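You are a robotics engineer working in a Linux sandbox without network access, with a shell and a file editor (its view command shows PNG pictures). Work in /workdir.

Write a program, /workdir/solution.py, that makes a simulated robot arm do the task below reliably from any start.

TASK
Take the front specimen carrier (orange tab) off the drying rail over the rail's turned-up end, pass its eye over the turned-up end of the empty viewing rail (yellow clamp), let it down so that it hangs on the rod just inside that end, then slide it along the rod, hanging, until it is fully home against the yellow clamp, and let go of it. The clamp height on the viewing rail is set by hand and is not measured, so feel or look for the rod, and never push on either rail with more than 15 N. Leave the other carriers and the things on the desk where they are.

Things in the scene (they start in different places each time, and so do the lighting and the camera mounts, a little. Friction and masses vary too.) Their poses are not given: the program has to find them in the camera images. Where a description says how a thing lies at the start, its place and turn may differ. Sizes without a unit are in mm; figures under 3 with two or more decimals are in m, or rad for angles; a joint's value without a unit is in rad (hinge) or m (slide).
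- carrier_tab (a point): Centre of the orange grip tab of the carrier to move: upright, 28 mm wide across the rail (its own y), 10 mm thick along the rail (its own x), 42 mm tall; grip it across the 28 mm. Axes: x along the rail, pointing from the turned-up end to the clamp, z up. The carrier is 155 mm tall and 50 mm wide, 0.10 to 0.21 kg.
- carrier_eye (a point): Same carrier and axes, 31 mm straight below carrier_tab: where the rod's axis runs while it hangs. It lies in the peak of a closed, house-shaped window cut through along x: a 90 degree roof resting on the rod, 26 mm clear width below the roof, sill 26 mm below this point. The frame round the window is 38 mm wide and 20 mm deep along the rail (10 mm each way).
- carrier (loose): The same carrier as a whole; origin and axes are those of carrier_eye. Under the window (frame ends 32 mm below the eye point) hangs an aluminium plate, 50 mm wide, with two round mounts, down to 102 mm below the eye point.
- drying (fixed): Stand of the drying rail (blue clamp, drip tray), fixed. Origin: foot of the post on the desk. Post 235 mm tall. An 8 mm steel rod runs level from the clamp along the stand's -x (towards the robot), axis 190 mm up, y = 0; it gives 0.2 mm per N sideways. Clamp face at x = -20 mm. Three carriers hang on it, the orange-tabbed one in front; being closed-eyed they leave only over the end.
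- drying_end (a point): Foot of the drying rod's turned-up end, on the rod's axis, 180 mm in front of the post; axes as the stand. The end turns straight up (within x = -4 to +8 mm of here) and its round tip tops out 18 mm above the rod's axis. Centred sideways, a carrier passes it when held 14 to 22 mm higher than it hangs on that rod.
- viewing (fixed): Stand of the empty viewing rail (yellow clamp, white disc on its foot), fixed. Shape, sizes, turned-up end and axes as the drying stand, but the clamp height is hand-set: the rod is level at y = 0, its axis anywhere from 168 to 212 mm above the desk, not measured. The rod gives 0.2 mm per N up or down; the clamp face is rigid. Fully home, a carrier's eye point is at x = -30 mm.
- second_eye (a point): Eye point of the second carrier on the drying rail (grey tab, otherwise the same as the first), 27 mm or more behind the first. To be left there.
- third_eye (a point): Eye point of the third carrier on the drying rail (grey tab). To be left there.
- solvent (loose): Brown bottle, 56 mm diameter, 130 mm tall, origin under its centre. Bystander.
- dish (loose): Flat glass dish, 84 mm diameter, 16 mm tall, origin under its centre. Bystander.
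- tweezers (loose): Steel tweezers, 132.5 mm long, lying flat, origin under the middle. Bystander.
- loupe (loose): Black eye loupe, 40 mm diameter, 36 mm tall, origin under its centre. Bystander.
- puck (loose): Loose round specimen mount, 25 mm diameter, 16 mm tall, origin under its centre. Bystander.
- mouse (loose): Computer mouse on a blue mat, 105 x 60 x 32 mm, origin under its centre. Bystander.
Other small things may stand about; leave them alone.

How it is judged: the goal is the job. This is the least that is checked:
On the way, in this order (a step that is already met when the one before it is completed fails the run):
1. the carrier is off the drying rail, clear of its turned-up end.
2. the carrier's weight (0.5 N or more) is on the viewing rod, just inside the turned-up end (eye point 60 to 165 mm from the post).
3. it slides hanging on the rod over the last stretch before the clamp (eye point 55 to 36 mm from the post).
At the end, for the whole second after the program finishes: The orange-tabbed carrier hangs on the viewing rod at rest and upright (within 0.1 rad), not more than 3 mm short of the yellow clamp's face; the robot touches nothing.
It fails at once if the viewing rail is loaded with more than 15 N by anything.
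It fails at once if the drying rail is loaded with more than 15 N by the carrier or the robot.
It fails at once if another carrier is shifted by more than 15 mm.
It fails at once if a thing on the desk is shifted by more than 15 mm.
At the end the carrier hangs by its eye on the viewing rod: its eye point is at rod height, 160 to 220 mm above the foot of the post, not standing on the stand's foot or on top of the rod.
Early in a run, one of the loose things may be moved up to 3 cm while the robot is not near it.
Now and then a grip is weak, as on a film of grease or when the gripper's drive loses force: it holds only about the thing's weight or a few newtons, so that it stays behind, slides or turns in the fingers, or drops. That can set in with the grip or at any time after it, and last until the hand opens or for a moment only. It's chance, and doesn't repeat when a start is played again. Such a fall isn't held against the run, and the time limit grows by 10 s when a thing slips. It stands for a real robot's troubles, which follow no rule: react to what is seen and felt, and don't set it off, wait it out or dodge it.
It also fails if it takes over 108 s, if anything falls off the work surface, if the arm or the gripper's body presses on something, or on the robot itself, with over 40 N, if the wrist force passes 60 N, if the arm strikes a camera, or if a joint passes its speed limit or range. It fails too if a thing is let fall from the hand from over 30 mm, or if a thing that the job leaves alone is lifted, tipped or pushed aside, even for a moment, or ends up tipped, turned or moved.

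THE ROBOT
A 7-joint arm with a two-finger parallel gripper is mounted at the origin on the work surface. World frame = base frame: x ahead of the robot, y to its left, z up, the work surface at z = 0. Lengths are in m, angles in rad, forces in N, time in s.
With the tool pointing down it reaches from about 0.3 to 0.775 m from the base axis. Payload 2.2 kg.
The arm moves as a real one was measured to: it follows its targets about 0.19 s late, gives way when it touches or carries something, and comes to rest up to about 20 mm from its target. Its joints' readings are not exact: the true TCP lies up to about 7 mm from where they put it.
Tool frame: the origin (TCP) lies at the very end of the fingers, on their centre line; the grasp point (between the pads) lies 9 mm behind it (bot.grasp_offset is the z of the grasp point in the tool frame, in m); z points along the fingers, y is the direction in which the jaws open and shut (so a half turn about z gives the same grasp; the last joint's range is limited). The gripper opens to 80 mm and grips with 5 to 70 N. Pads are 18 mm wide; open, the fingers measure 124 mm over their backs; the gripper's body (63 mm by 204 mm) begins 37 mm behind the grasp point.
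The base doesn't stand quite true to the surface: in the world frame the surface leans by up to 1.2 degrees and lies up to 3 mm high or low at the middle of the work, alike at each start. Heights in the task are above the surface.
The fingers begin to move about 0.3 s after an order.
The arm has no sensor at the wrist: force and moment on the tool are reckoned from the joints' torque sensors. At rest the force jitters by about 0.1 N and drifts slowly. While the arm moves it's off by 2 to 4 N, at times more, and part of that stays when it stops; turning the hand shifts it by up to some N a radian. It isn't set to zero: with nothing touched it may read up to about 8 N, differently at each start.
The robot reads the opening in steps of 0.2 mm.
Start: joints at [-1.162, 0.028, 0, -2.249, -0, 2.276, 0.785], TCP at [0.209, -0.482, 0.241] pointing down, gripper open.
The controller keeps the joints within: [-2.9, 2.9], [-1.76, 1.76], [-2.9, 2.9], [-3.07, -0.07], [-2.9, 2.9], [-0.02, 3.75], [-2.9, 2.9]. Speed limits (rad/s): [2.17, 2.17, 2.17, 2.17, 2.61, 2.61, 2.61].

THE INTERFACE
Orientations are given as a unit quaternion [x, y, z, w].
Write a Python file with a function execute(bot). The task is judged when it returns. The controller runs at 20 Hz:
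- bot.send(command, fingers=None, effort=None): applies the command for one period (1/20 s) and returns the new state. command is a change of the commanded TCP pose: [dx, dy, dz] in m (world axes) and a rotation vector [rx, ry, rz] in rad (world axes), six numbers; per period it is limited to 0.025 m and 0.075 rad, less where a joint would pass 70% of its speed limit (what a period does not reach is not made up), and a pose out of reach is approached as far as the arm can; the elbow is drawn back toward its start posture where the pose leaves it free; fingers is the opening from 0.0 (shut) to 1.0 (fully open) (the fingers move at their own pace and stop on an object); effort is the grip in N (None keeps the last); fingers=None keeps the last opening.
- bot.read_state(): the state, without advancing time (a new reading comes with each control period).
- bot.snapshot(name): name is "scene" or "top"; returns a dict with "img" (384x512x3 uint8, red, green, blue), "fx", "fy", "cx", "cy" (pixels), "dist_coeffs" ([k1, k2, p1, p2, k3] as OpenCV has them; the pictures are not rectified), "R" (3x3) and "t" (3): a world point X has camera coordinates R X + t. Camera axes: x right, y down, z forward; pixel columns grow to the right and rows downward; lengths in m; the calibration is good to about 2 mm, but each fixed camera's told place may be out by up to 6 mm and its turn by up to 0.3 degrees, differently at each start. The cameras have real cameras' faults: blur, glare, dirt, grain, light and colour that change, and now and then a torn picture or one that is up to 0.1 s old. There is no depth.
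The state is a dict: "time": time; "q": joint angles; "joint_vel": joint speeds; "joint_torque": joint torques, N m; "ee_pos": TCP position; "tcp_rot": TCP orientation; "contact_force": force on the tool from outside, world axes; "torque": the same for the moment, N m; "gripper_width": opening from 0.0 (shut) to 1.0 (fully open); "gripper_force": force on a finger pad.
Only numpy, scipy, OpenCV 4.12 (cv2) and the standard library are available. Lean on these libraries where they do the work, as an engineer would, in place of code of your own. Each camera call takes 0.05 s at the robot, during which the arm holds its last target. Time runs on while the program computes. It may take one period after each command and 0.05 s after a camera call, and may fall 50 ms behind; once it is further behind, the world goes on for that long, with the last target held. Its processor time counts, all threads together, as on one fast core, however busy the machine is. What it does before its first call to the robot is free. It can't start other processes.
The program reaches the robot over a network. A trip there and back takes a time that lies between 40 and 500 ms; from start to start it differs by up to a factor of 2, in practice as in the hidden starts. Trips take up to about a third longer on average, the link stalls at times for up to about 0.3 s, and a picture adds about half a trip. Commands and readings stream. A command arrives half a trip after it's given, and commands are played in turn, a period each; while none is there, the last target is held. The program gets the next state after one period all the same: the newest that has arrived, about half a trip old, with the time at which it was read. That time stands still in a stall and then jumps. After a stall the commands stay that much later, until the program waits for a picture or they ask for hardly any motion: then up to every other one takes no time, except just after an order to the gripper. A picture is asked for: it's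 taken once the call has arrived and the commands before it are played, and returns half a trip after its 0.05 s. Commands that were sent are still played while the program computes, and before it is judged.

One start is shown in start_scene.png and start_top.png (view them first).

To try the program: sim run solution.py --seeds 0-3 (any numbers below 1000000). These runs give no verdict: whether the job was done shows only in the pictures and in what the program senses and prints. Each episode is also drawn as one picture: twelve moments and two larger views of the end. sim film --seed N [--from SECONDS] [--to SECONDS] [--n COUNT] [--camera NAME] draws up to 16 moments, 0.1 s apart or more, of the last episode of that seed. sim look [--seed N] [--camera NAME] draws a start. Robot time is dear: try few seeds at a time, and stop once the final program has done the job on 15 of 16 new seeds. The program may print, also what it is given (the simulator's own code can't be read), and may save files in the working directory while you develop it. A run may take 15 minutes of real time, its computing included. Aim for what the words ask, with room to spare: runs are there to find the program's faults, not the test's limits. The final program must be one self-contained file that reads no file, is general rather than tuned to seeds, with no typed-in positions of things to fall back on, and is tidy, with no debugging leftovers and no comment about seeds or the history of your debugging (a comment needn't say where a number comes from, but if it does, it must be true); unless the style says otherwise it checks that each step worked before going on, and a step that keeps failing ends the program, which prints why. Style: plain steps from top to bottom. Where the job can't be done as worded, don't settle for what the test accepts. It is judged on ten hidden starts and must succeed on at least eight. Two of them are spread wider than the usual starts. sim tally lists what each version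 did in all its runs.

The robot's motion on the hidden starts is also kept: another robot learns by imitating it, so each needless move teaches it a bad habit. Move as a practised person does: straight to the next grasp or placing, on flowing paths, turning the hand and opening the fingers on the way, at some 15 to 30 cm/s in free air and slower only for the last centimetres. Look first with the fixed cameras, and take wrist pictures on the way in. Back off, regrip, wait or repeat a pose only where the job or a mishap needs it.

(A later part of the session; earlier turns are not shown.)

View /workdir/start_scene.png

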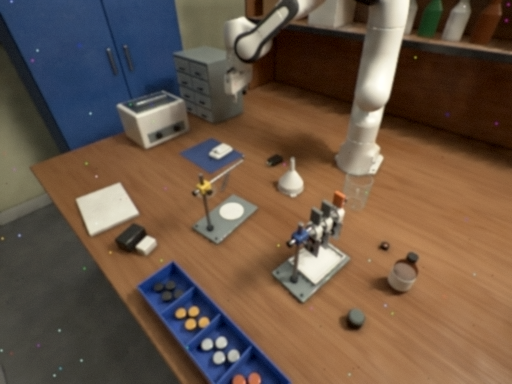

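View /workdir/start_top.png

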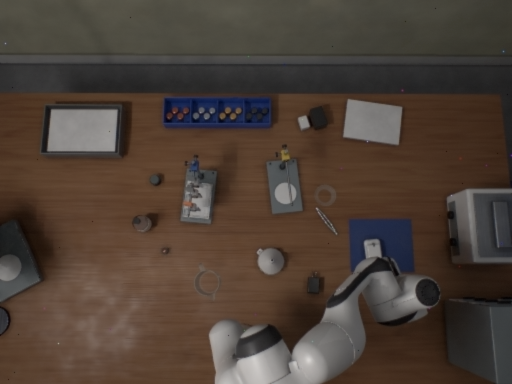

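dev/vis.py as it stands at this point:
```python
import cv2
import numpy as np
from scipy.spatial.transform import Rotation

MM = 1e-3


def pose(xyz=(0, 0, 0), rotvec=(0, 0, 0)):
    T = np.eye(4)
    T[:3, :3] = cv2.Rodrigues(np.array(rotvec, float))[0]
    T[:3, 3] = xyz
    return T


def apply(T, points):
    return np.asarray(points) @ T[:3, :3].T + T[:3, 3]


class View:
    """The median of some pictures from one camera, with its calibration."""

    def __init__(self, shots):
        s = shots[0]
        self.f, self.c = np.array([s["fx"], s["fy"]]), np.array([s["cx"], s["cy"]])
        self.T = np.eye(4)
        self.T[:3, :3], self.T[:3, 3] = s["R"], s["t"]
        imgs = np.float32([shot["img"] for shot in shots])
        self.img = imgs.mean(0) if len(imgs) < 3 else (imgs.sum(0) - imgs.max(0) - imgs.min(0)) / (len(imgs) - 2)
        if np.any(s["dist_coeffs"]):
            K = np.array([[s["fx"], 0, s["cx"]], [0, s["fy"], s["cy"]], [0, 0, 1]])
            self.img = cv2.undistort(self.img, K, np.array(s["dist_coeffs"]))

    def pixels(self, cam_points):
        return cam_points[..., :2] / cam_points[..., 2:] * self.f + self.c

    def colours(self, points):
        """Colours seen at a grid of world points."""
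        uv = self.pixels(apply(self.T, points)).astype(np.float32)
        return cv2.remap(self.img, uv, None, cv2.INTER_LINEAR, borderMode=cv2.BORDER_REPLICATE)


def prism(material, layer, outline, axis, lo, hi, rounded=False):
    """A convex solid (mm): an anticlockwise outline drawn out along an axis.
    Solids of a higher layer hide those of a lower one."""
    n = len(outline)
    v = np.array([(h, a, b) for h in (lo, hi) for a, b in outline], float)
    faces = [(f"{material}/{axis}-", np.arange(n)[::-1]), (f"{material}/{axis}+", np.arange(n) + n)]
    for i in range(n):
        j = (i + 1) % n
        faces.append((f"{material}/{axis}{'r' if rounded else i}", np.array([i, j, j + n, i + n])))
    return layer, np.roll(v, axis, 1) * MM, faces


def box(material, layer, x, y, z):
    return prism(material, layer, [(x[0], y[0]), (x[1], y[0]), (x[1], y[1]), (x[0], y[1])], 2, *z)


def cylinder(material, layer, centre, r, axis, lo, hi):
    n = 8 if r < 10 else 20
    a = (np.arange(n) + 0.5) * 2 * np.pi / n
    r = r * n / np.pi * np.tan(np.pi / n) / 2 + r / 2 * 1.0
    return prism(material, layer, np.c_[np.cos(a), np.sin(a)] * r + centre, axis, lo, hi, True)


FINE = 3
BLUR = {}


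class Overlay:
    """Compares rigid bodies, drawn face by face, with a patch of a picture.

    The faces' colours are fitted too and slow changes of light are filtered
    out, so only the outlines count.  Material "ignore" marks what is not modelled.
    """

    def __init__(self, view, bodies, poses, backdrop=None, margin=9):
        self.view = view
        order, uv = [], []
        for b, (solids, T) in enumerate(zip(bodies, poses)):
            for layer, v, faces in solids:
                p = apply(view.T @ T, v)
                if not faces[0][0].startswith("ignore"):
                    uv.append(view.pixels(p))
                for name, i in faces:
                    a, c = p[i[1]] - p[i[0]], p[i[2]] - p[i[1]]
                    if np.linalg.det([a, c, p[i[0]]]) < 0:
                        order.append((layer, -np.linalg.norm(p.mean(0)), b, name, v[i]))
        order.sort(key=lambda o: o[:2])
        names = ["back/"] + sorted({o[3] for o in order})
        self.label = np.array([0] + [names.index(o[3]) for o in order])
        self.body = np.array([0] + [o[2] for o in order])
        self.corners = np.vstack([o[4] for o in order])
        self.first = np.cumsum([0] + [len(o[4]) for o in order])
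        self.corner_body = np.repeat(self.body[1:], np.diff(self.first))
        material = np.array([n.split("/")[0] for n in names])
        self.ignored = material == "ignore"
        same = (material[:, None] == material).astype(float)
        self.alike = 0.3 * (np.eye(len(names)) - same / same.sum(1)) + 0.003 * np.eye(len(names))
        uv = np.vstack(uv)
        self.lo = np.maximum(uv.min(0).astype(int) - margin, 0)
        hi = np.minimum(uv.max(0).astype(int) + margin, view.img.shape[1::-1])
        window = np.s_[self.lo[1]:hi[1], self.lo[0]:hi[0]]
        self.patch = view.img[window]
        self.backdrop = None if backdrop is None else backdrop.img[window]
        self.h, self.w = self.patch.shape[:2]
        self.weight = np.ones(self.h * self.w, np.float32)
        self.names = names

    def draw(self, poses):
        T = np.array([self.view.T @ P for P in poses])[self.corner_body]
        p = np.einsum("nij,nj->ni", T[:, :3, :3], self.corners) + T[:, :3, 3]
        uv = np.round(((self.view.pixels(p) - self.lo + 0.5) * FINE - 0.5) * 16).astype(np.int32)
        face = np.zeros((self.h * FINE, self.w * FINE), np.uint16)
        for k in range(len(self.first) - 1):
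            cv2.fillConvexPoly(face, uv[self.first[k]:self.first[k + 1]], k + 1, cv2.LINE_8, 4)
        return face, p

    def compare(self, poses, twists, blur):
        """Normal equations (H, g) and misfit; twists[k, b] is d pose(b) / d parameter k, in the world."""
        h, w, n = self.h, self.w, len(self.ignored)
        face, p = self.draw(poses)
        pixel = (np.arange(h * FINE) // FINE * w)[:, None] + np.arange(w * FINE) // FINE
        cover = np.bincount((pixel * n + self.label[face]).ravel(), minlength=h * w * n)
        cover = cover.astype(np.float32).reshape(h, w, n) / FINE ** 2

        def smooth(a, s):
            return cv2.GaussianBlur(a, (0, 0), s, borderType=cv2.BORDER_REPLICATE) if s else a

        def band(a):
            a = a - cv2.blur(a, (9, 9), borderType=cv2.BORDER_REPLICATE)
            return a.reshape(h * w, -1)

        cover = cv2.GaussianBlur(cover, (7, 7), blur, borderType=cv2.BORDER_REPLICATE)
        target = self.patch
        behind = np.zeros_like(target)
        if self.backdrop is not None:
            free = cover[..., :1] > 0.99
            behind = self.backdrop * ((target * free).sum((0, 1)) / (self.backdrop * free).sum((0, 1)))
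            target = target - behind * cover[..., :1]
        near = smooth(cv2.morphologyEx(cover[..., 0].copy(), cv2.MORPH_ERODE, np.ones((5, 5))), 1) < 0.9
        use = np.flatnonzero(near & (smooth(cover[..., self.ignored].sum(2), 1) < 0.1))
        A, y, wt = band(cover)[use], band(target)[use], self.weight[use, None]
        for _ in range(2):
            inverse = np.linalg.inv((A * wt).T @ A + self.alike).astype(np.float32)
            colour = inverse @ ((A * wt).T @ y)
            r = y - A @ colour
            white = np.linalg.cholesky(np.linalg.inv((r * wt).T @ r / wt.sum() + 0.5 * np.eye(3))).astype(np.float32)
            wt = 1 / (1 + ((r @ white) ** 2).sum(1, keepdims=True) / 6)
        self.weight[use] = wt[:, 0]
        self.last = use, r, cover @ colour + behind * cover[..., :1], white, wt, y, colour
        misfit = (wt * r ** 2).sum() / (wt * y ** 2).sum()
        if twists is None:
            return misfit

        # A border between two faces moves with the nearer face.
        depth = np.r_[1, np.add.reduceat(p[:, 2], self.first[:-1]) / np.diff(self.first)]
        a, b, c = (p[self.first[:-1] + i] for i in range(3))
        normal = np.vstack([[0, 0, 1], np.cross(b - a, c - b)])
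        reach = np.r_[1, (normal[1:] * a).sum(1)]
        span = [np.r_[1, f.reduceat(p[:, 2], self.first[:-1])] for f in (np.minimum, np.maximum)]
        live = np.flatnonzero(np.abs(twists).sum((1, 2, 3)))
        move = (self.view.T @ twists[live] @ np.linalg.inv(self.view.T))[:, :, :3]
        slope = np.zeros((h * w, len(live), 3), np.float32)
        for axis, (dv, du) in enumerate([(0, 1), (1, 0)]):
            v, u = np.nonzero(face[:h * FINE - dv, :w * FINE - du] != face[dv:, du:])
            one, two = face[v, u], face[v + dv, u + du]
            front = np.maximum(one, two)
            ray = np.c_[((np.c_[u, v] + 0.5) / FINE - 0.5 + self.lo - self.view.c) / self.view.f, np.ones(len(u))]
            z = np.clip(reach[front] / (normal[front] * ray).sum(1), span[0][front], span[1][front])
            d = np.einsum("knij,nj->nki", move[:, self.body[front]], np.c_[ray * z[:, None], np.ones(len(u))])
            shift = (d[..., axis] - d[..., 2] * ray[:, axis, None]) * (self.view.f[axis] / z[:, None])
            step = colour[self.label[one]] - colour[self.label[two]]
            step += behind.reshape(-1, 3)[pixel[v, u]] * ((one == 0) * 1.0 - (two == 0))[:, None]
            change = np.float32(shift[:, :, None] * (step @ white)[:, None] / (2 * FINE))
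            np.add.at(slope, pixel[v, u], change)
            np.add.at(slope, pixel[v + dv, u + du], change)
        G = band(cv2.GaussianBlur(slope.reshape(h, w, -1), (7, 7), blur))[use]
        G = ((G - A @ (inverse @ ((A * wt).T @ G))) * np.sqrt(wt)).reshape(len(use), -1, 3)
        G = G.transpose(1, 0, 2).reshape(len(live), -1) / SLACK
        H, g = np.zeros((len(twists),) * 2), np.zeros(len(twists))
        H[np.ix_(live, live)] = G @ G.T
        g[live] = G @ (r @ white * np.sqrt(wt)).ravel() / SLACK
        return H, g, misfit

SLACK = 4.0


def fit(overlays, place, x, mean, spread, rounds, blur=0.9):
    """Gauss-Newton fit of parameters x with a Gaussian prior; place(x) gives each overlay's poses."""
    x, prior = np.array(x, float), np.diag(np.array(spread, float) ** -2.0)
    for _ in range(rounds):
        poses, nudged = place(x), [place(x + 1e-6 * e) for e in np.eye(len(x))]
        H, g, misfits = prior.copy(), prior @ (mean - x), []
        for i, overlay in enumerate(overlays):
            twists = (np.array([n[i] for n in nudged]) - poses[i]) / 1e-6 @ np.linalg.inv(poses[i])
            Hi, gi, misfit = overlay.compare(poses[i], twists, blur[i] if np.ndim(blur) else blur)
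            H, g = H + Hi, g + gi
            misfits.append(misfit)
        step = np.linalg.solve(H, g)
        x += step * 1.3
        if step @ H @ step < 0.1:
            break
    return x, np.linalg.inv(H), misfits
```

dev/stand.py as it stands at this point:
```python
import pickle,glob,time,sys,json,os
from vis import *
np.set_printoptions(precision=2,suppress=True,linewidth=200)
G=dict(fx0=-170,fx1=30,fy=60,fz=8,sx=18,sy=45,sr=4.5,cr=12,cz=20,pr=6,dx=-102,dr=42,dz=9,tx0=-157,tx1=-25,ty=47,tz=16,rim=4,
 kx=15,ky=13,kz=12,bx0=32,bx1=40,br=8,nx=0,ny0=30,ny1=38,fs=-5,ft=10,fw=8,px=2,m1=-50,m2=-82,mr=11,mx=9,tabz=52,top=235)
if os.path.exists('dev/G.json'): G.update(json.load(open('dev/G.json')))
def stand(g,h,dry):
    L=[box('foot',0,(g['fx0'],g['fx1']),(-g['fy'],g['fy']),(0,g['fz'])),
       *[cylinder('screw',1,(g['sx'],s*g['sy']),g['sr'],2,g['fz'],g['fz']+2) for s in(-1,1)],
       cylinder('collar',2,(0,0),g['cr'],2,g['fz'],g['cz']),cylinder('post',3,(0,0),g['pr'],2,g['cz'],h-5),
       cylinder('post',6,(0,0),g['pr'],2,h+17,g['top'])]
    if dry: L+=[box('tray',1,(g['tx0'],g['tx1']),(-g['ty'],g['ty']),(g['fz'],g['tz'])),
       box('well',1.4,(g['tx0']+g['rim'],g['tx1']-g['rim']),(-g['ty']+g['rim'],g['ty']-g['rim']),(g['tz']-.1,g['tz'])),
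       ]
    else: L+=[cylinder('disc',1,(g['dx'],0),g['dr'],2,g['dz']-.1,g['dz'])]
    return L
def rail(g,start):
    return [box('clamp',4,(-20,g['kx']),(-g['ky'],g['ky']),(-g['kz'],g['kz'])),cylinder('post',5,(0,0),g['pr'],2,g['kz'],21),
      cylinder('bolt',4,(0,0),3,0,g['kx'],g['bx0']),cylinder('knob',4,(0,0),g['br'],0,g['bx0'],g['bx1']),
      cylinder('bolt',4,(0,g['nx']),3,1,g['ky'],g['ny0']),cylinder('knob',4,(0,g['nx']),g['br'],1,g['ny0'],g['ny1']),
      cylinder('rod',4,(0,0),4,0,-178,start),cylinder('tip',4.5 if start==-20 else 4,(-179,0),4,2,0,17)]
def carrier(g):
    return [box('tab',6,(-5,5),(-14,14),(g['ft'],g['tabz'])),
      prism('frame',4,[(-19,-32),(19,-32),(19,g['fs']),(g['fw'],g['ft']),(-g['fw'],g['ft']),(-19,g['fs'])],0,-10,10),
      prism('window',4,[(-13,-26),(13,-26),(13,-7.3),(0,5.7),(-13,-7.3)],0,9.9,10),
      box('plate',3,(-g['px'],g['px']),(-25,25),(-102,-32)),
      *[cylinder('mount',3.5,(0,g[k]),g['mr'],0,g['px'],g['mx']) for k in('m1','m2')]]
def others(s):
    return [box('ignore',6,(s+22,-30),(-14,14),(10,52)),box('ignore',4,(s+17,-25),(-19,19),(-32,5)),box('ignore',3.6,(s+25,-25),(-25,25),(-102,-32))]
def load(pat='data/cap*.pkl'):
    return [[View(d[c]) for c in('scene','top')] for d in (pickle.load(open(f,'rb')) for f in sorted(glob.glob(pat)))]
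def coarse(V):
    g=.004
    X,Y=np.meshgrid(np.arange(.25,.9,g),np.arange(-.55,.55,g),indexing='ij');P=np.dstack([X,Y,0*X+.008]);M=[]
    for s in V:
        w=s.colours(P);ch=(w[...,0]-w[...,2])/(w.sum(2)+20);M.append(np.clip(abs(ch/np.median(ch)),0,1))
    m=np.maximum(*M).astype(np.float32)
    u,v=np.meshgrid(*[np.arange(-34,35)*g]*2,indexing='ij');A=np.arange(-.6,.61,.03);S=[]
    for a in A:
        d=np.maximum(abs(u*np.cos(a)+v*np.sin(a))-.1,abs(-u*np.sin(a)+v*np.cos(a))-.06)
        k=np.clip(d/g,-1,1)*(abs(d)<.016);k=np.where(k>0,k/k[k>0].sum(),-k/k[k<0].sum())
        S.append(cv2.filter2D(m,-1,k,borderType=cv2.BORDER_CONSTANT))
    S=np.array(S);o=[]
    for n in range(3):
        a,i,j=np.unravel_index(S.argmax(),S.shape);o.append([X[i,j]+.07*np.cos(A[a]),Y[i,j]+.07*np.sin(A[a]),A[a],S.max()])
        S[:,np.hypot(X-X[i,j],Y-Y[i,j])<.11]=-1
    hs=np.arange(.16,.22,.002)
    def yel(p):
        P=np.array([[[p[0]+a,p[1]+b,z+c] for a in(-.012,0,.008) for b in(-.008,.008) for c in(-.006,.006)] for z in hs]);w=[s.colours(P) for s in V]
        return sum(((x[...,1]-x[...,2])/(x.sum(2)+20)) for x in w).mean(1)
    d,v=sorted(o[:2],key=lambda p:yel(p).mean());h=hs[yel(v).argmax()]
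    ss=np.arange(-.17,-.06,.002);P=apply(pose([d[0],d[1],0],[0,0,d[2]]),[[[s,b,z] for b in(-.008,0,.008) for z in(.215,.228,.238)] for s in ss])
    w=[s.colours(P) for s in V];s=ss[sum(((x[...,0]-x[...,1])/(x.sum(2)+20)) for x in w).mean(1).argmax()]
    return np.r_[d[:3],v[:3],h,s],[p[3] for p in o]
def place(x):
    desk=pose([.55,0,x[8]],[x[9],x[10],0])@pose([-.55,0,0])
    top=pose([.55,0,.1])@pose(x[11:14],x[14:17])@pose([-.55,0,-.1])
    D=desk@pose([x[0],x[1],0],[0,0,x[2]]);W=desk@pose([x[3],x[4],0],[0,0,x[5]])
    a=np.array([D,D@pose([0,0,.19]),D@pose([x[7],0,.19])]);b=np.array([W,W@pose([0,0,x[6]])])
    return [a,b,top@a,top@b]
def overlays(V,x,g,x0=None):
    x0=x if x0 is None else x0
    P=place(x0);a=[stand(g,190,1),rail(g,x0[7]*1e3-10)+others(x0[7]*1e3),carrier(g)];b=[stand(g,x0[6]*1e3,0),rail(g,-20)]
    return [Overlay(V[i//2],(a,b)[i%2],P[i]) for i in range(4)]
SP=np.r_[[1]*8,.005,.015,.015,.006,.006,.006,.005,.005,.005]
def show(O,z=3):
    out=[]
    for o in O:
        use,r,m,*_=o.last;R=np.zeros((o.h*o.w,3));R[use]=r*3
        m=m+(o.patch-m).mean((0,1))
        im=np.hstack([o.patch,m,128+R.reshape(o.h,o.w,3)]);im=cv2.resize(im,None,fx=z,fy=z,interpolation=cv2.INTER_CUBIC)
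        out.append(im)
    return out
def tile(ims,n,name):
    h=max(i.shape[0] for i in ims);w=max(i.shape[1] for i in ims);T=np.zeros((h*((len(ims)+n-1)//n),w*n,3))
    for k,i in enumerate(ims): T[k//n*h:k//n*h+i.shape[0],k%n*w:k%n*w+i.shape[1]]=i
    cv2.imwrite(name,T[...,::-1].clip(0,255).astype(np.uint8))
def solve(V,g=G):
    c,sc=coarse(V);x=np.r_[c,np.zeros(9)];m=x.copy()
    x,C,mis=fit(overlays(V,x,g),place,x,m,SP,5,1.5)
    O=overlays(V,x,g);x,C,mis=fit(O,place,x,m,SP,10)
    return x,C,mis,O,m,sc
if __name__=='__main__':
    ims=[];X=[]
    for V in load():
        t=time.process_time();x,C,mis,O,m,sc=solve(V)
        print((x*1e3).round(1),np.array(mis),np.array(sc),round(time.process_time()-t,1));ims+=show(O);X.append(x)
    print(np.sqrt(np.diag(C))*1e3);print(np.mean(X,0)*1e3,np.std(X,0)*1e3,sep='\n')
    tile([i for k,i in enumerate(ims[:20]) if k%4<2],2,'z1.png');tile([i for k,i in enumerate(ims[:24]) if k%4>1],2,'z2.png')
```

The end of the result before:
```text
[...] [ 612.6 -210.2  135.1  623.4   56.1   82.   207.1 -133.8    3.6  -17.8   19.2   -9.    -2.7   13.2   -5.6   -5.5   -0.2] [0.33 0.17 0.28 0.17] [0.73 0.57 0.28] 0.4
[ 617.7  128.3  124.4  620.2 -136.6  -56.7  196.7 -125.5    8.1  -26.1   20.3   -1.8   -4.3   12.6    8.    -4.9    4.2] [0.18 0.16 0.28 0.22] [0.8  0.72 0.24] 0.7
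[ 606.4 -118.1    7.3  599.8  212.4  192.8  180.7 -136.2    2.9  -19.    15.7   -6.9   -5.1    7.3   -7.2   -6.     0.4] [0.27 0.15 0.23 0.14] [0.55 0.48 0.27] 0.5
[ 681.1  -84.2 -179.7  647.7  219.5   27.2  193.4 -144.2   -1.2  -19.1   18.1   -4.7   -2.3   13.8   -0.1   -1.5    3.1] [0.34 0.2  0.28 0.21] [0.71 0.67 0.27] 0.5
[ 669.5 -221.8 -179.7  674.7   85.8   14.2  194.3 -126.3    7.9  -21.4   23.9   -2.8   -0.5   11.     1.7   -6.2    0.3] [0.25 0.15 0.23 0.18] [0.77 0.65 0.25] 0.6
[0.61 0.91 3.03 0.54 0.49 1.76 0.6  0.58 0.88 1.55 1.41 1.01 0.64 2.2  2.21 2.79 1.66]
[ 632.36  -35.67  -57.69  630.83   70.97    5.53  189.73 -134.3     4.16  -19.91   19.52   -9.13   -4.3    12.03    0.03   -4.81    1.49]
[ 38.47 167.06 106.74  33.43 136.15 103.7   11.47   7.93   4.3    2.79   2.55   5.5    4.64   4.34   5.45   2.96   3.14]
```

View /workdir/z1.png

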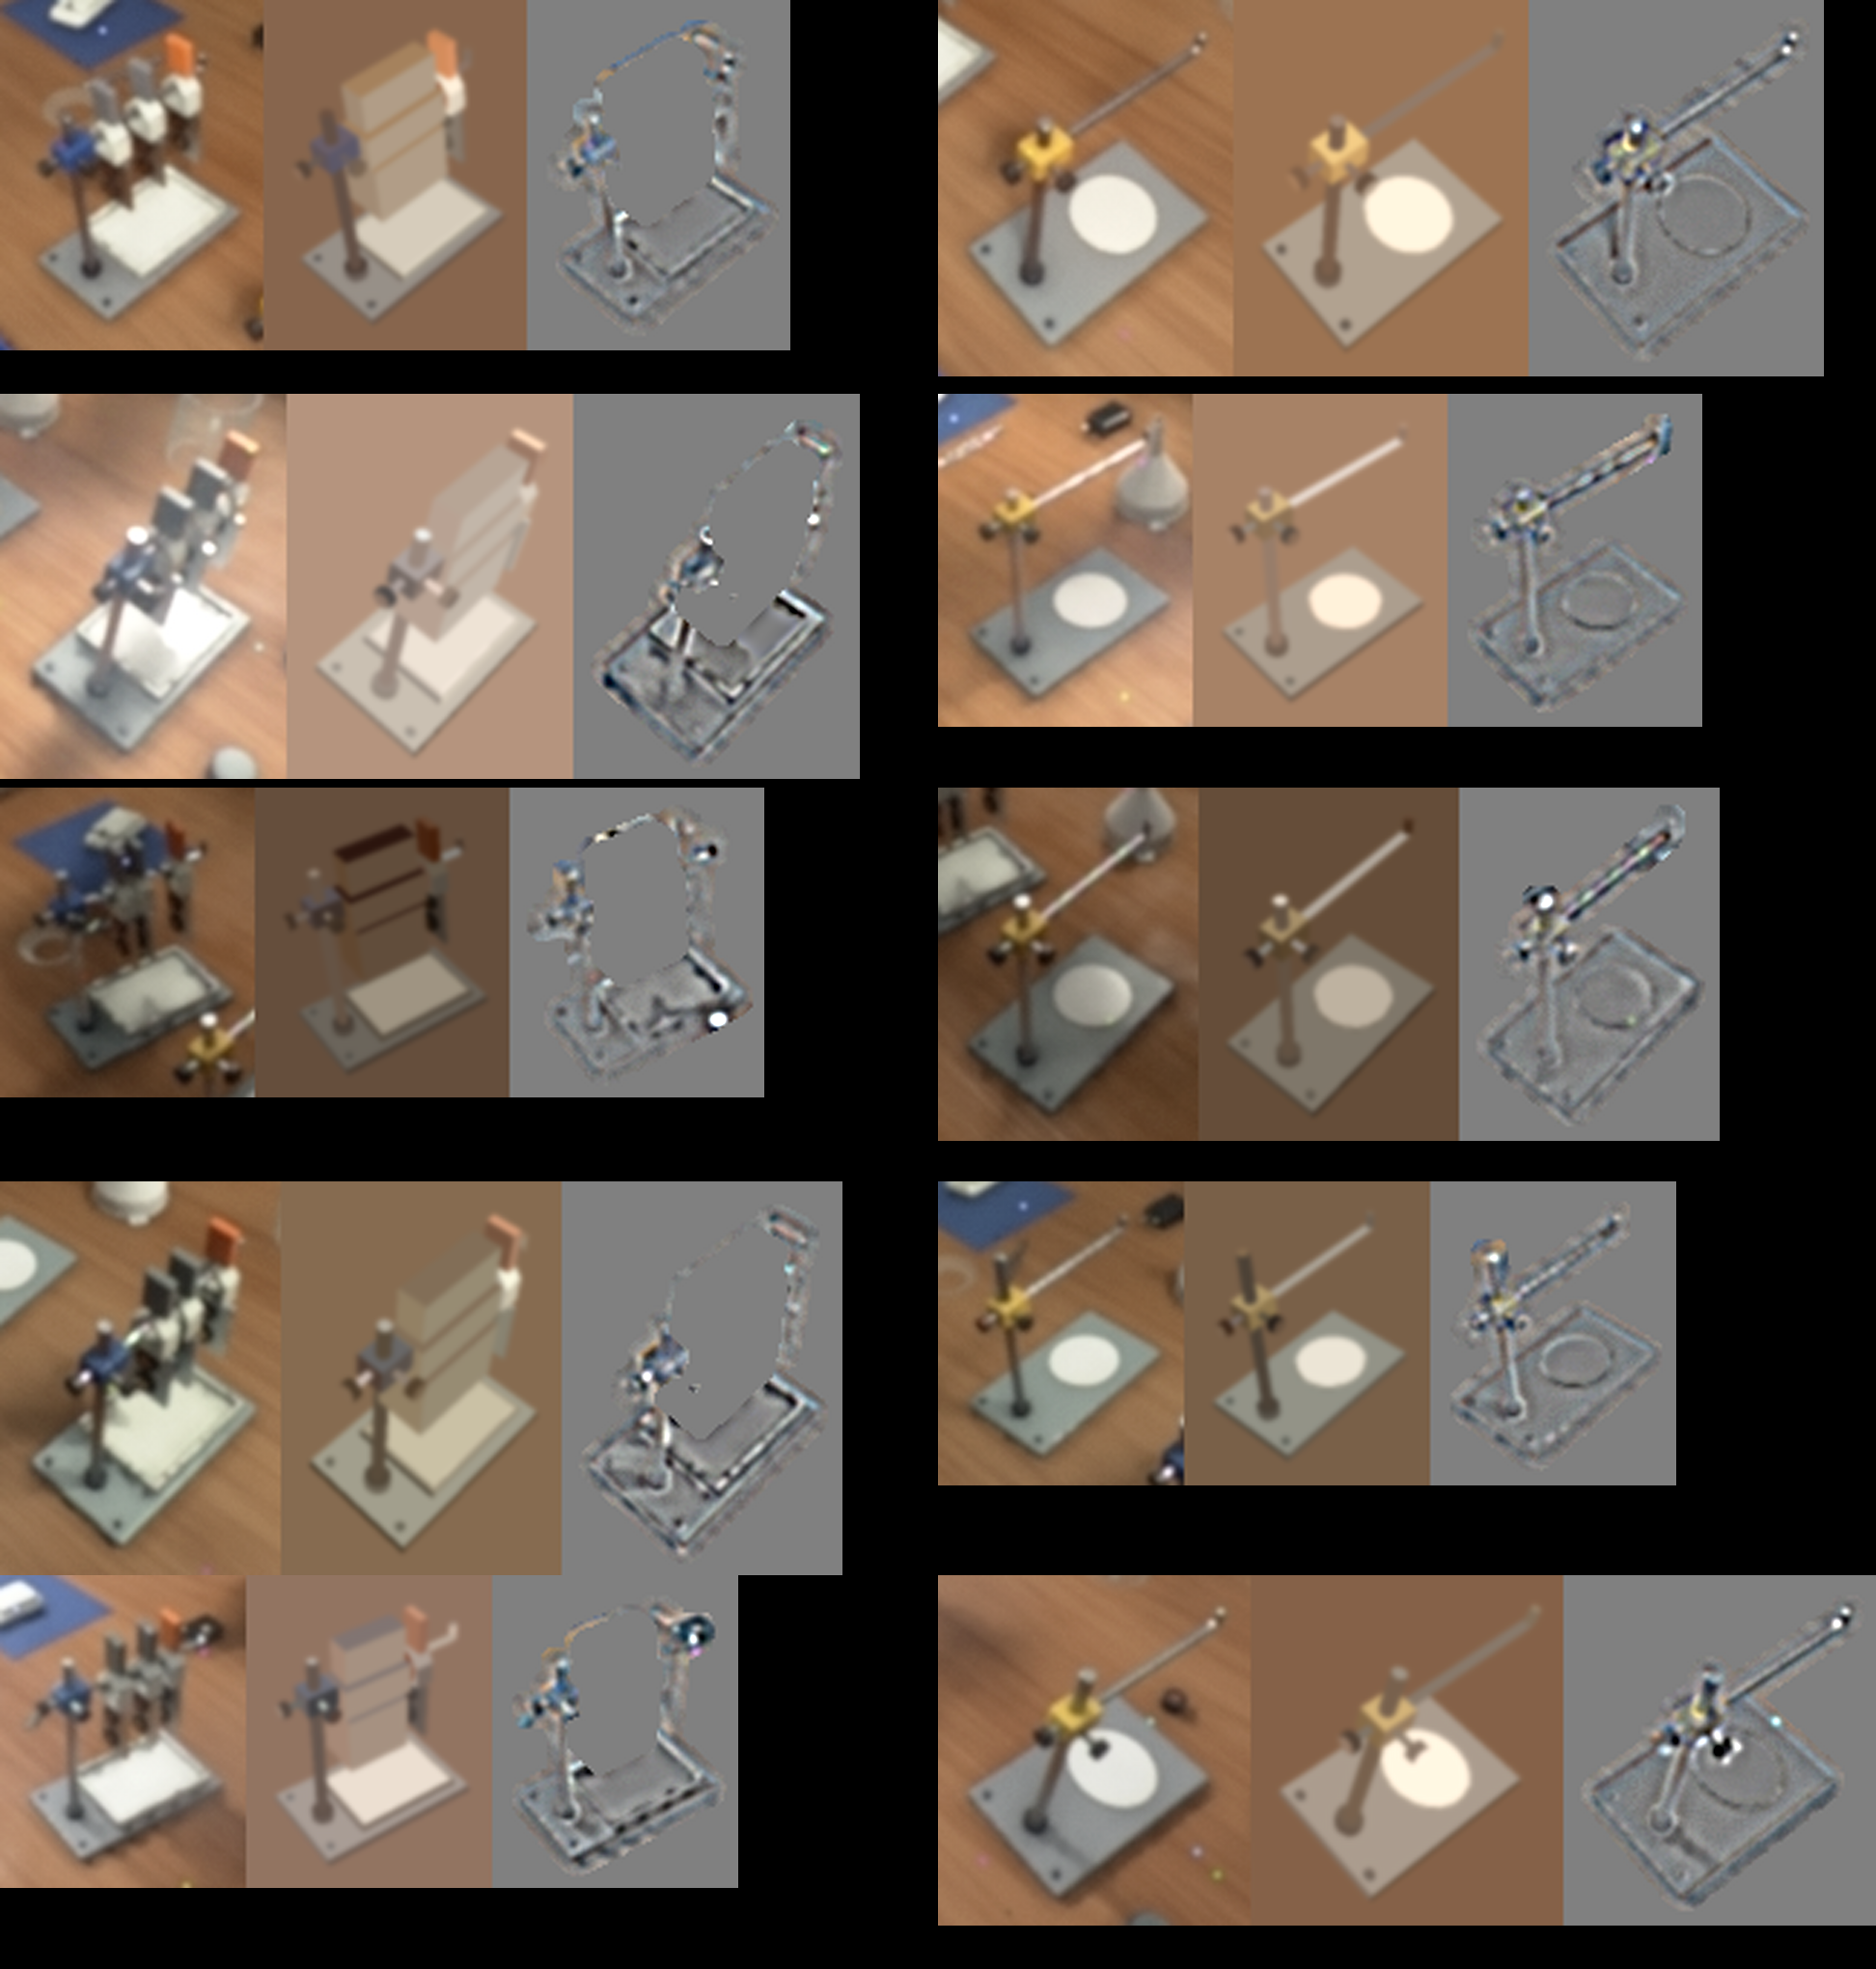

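```bash
cd /workdir; python3 - <<'E'
s=open('dev/vis.py').read()
s=s.replace("FINE = 3","FINE = 4")
s=s.replace('''        def band(a):
            a = a - cv2.blur(a, (9, 9), borderType=cv2.BORDER_REPLICATE)
            return a.reshape(h * w, -1)

        cover = cv2.GaussianBlur(cover, (7, 7), blur, borderType=cv2.BORDER_REPLICATE)
''','''        cover = cv2.GaussianBlur(cover, (7, 7), blur, borderType=cv2.BORDER_REPLICATE)
        known = np.float32(cover[..., self.ignored].sum(2) < 0.1)
        if frozen: known = self.known
        self.known = known
        share = cv2.blur(known, (9, 9))[..., None] + 1e-6

        def band(a):
            return (a - cv2.blur(a * known[..., None], (9, 9)) / share).reshape(h * w, -1)

''')
s=s.replace("use = np.flatnonzero(near & (smooth(cover[..., self.ignored].sum(2), 1) < 0.1))","""use = np.flatnonzero(near * known)
        if frozen:
            use,_,_,white,wt,*_=self.last
            A, y = band(cover)[use], band(target)[use]
            return ((y-A@np.linalg.solve((A * wt).T @ A + self.alike,(A * wt).T @ y))@white*np.sqrt(wt)).ravel()/SLACK""")
s=s.replace("def compare(self, poses, twists, blur):","def compare(self, poses, twists, blur, frozen=False):")
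open('dev/vis.py','w').write(s)
s=open('dev/stand.py').read()
a=s.index("    if dry:");b=s.index("    else: L+=")
s=s[:a]+'''    if dry:
        x0,x1,y,z,r,f=g['tx0'],g['tx1'],g['ty'],g['tz'],g['rim'],g['tf']
        L+=[box('well',1,(x0,x1),(-y,y),(f-.1,f)),box('far',1.1,(x0,x0+r),(-y,y),(f,z)),box('right',1.2,(x0+r,x1),(-y,-y+r),(f,z)),
          box('left',1.3,(x0,x1),(y-r,y),(g['fz'],z)),box('near',1.4,(x1-r,x1),(-y,y),(g['fz'],z))]
'''+s[b:]
s=s.replace("rim=4,","rim=3,tf=10,").replace("[box('ignore',6,(s+22,-30),(-14,14),(10,52)),box('ignore',4,(s+17,-25),(-19,19),(-32,5)),box('ignore',3.6,(s+25,-25),(-25,25),(-102,-32))]",
"[box('ignore',6,(s+24,-35),(-13,13),(0,51)),box('ignore',4,(s+19,-25),(-18,18),(-32,0)),box('ignore',3.6,(s+27,-30),(-24,24),(-101,-32))]")
open('dev/stand.py','w').write(s)
E
cat > dev/learn.py <<'E'
from stand import *
import multiprocessing as mp,copy
cv2.setNumThreads(1)
D=load();K=[k for k in G if k not in('top','tabz')]
def swap(o,n):
    c=copy.copy(n)
    for k in('lo','patch','backdrop','h','w','known','last'): setattr(c,k,getattr(o,k))
    return c
def work(a):
    i,g,x,bl,mean,SP=a;V=D[i]
    if x is None: x=solve(V,g)[0]
    O=overlays(V,x,g);P=place(x)
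    for _ in range(2): mis=[o.compare(p,None,bl[j//2]) for j,(o,p) in enumerate(zip(O,P))]
    def res(x1,g1,b):
        P=place(x1);N=O if g1 is g else [swap(o,n) for o,n in zip(O,overlays(V,x,g1))]
        return np.concatenate([o.compare(p,None,b[j//2],True) for j,(o,p) in enumerate(zip(N,P))])
    r=res(x,g,bl);J=[]
    for k in K: J.append((res(x,{**g,k:g[k]+.8},bl)-res(x,{**g,k:g[k]-.8},bl))/1.6)
    for k in range(17):
        d=.008 if k in(2,5,9,10) else .004 if k>13 else .001;e=np.eye(17)[k]*d;J.append((res(x+e,g,bl)-res(x-e,g,bl))/2/d)
    for e in np.eye(2)*.05: J.append((res(x,g,bl+e)-res(x,g,bl-e))/.1)
    J=np.array(J);return J@J.T,-J@r,x,mis
n=len(K);N=len(D);g=dict(G);g0=dict(G);X=[None]*N;B=np.ones((N,2))*.9;mean=np.zeros(17)
with mp.Pool(4) as pool:
  for it in range(int(sys.argv[1])):
    R=pool.map(work,[(i,g,X[i],B[i],mean,SP) for i in range(N)])
    H=np.zeros((n+19*N,)*2);b=np.zeros(len(H));H[:n,:n]=np.eye(n)/2**2;b[:n]=[(g0[k]-g[k])/4 for k in K]
    for i,(h,gr,x,mis) in enumerate(R):
        ix=np.r_[:n,n+19*i:n+19*i+19];H[np.ix_(ix,ix)]+=h;b[ix]+=gr;X[i]=x
        j=ix[n+8:n+17];H[j,j]+=SP[8:]**-2;b[j]+=-x[8:]*SP[8:]**-2
    s=np.linalg.solve(H,b)
    for j,k in enumerate(K): g[k]=round(g[k]+float(np.clip(1.3*s[j],-2,2)),2)
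    s=s[n:].reshape(N,19);X=list(np.array(X)+s[:,:17]*1.3);B+=s[:,17:]
    print(np.mean([r[3] for r in R],0),np.mean(X,0)[8:]*1e3,np.std(X,0)[8:]*1e3,flush=True)
print(g);print(B.T);json.dump(g,open('dev/G.json','w'))
E
export OMP_NUM_THREADS=1 OPENBLAS_NUM_THREADS=1; time python3 dev/learn.py 8; python3 dev/stand.py
```

View /workdir/z1.png

View /workdir/z2.png

```text
[0.23 0.15 0.25 0.2 ] [  2.82 -19.37  14.1   -8.04  -4.12  10.85   0.2   -4.58   2.46] [4.04 2.52 3.09 5.31 4.47 3.19 4.23 2.97 2.4 ]
[0.2  0.14 0.24 0.21] [  1.74 -17.65   8.79  -7.76  -4.09   9.9   -1.35  -1.76   2.34] [3.95 2.57 2.59 5.31 4.46 3.29 3.52 2.82 1.98]
[0.19 0.14 0.25 0.22] [  1.25 -16.8    6.04  -7.6   -4.06   8.97  -1.73   0.19   2.33] [3.66 2.42 2.87 5.16 4.64 3.27 3.03 2.74 2.31]
[0.19 0.14 0.27 0.24] [  0.6  -16.35   3.45  -7.27  -3.76   8.97  -2.13   2.68   1.75] [3.58 2.04 2.54 5.07 4.53 3.42 3.11 2.76 1.99]
[0.19 0.14 0.28 0.26] [  0.01 -16.32   2.39  -6.84  -3.38   9.06  -2.16   3.24   1.52] [3.42 2.05 2.51 5.05 4.56 3.53 3.3  2.82 2.19]
[0.19 0.14 0.29 0.27] [ -0.22 -16.32   1.71  -6.73  -3.25   9.32  -2.16   3.18   1.07] [3.28 1.84 2.6  5.08 4.63 4.09 3.64 2.61 2.12]
[0.2  0.14 0.3  0.28] [ -0.19 -16.25   1.27  -6.68  -3.27   9.08  -2.12   3.35   1.36] [3.23 1.75 2.61 5.17 4.74 4.33 3.79 2.92 2.17]
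[0.2  0.14 0.3  0.29] [ -0.48 -16.18   1.08  -6.51  -3.12   9.12  -2.18   3.43   1.41] [3.19 1.77 2.8  5.11 4.75 4.38 3.9  2.98 2.21]
{'fx0': -178.11, 'fx1': 29.66, 'fy': 59.64, 'fz': 11.4, 'sx': 17.74, 'sy': 44.82, 'sr': 5.28, 'cr': 11.09, 'cz': 22.27, 'pr': 4.54, 'dx': -103.91, 'dr': 41.44, 'dz': 16.9, 'tx0': -160.31, 'tx1': -20.73, 'ty': 52.4, 'tz': 23.62, 'rim': 6.64, 'tf': 8.92, 'kx': 14.33, 'ky': 11.9, 'kz': 9.34, 'bx0': 27.66, 'bx1': 34.13, 'br': 7.86, 'nx': 3.61, 'ny0': 28.23, 'ny1': 33.66, 'fs': -4.3, 'ft': 13.39, 'fw': 6.08, 'px': 2.51, 'm1': -48.7, 'm2': -80.96, 'mr': 11.11, 'mx': 8.25, 'tabz': 52, 'top': 235}
[[1.65 1.29 1.56 1.44 1.42 1.37 1.49 1.43 1.49 1.33 1.48 1.56]
 [1.53 1.48 1.4  1.61 1.49 1.64 1.56 1.39 1.43 1.53 1.54 1.55]]
[ 697.1 -103.5   29.1  696.2  163.  -134.8  199.8 -146.     0.5  -18.     2.6   -5.7   -9.2    7.6   -3.4    3.9    0. ] [0.1  0.08 0.19 0.15] [0.66 0.65 0.3 ] 0.6
[ 582.3  217.3  -49.9  610.   -40.1  -66.3  207.4 -145.9   -0.4  -14.6    2.2   -8.4   -5.1    1.6   -7.     0.8   -0.3] [0.21 0.1  0.21 0.2 ] [0.68 0.6  0.32] 0.6
[ 625.2 -207.  -118.2  658.1   54.3   81.2  196.3 -139.3   -0.9  -18.6    8.    -8.2    0.6    0.1   -0.7    0.8   -0.4] [0.29 0.15 0.19 0.17] [0.75 0.7  0.26] 0.6
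[ 669.3  138.8  -53.8  632.3 -124.6   44.5  169.6 -148.     0.5  -15.1    2.1  -16.1    3.    -0.1    4.     4.4    0.3] [0.12 0.07 0.19 0.16] [0.72 0.64 0.26] 0.7
[ 594.9 -104.6 -128.2  589.9  262.5 -151.6  179.6 -127.5   -3.3  -18.2   -4.    -3.1    1.     4.4    2.2    6.7   -2.3] [0.14 0.08 0.24 0.13] [0.68 0.65 0.34] 0.6
[ 582.  -144.3  -67.1  580.   190.1  138.6  186.7 -128.8   -8.2  -14.3    4.3   -5.7  -11.7    6.7  -10.     2.5    0.8] [0.15 0.07 0.22 0.19] [0.57 0.46 0.3 ] 0.7
[ 652.1  265.  -182.5  643.7  -97.1  -66.7  192.8 -124.3   -5.9  -13.1    0.7   -2.5    2.2   11.5   -0.4    5.9    4.6] [0.18 0.1  0.17 0.17] [0.72 0.63 0.24] 0.7
[ 615.  -210.7  140.9  626.3   56.9   87.4  211.7 -134.9   -0.7  -15.9    0.9   -7.5   -2.4    7.9   -6.4    4.     1.2] [0.23 0.12 0.26 0.14] [0.73 0.57 0.28] 0.6
[ 617.7  127.4  125.1  620.1 -139.1  -48.   200.1 -128.     1.3  -16.6    2.9    3.3   -1.5    6.4   -1.3   -0.6    2.6] [0.08 0.1  0.18 0.18] [0.8  0.72 0.24] 0.9
[ 607.8 -119.2    4.9  601.9  213.1  195.3  183.2 -137.4    0.1  -16.1    0.7   -4.1   -4.     2.5   -8.5    7.2    3.7] [0.25 0.12 0.17 0.13] [0.55 0.48 0.27] 0.5
[ 683.1  -86.6 -171.3  650.2  220.    31.   196.4 -146.5   -7.3  -15.8   -0.9   -0.4    0.4    3.3   -2.6    9.2    0.7] [0.25 0.14 0.27 0.14] [0.71 0.67 0.27] 0.9
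[ 669.4 -226.1 -179.3  675.7   85.5   17.7  196.9 -127.     0.9  -16.9    5.9    3.1    2.    -1.2   -1.     1.6    1.9] [0.15 0.09 0.16 0.14] [0.77 0.65 0.25] 0.6
[0.48 0.74 2.45 0.43 0.4  1.43 0.56 0.46 0.69 1.42 1.28 0.84 0.51 1.85 2.02 2.54 1.39]
[ 632.99  -37.78  -54.19  632.04   70.37   10.69  193.38 -136.13   -1.94  -16.1     2.11   -4.61   -2.04    4.22   -2.94    3.87    1.08]
[ 38.19 167.92 106.55  33.2  137.05 102.38  11.37   8.52   3.23   1.62   2.99   5.15   4.47   3.71   4.1    2.85   1.81]

real	1m2.097s
user	3m50.160s
sys	0m1.154s
```

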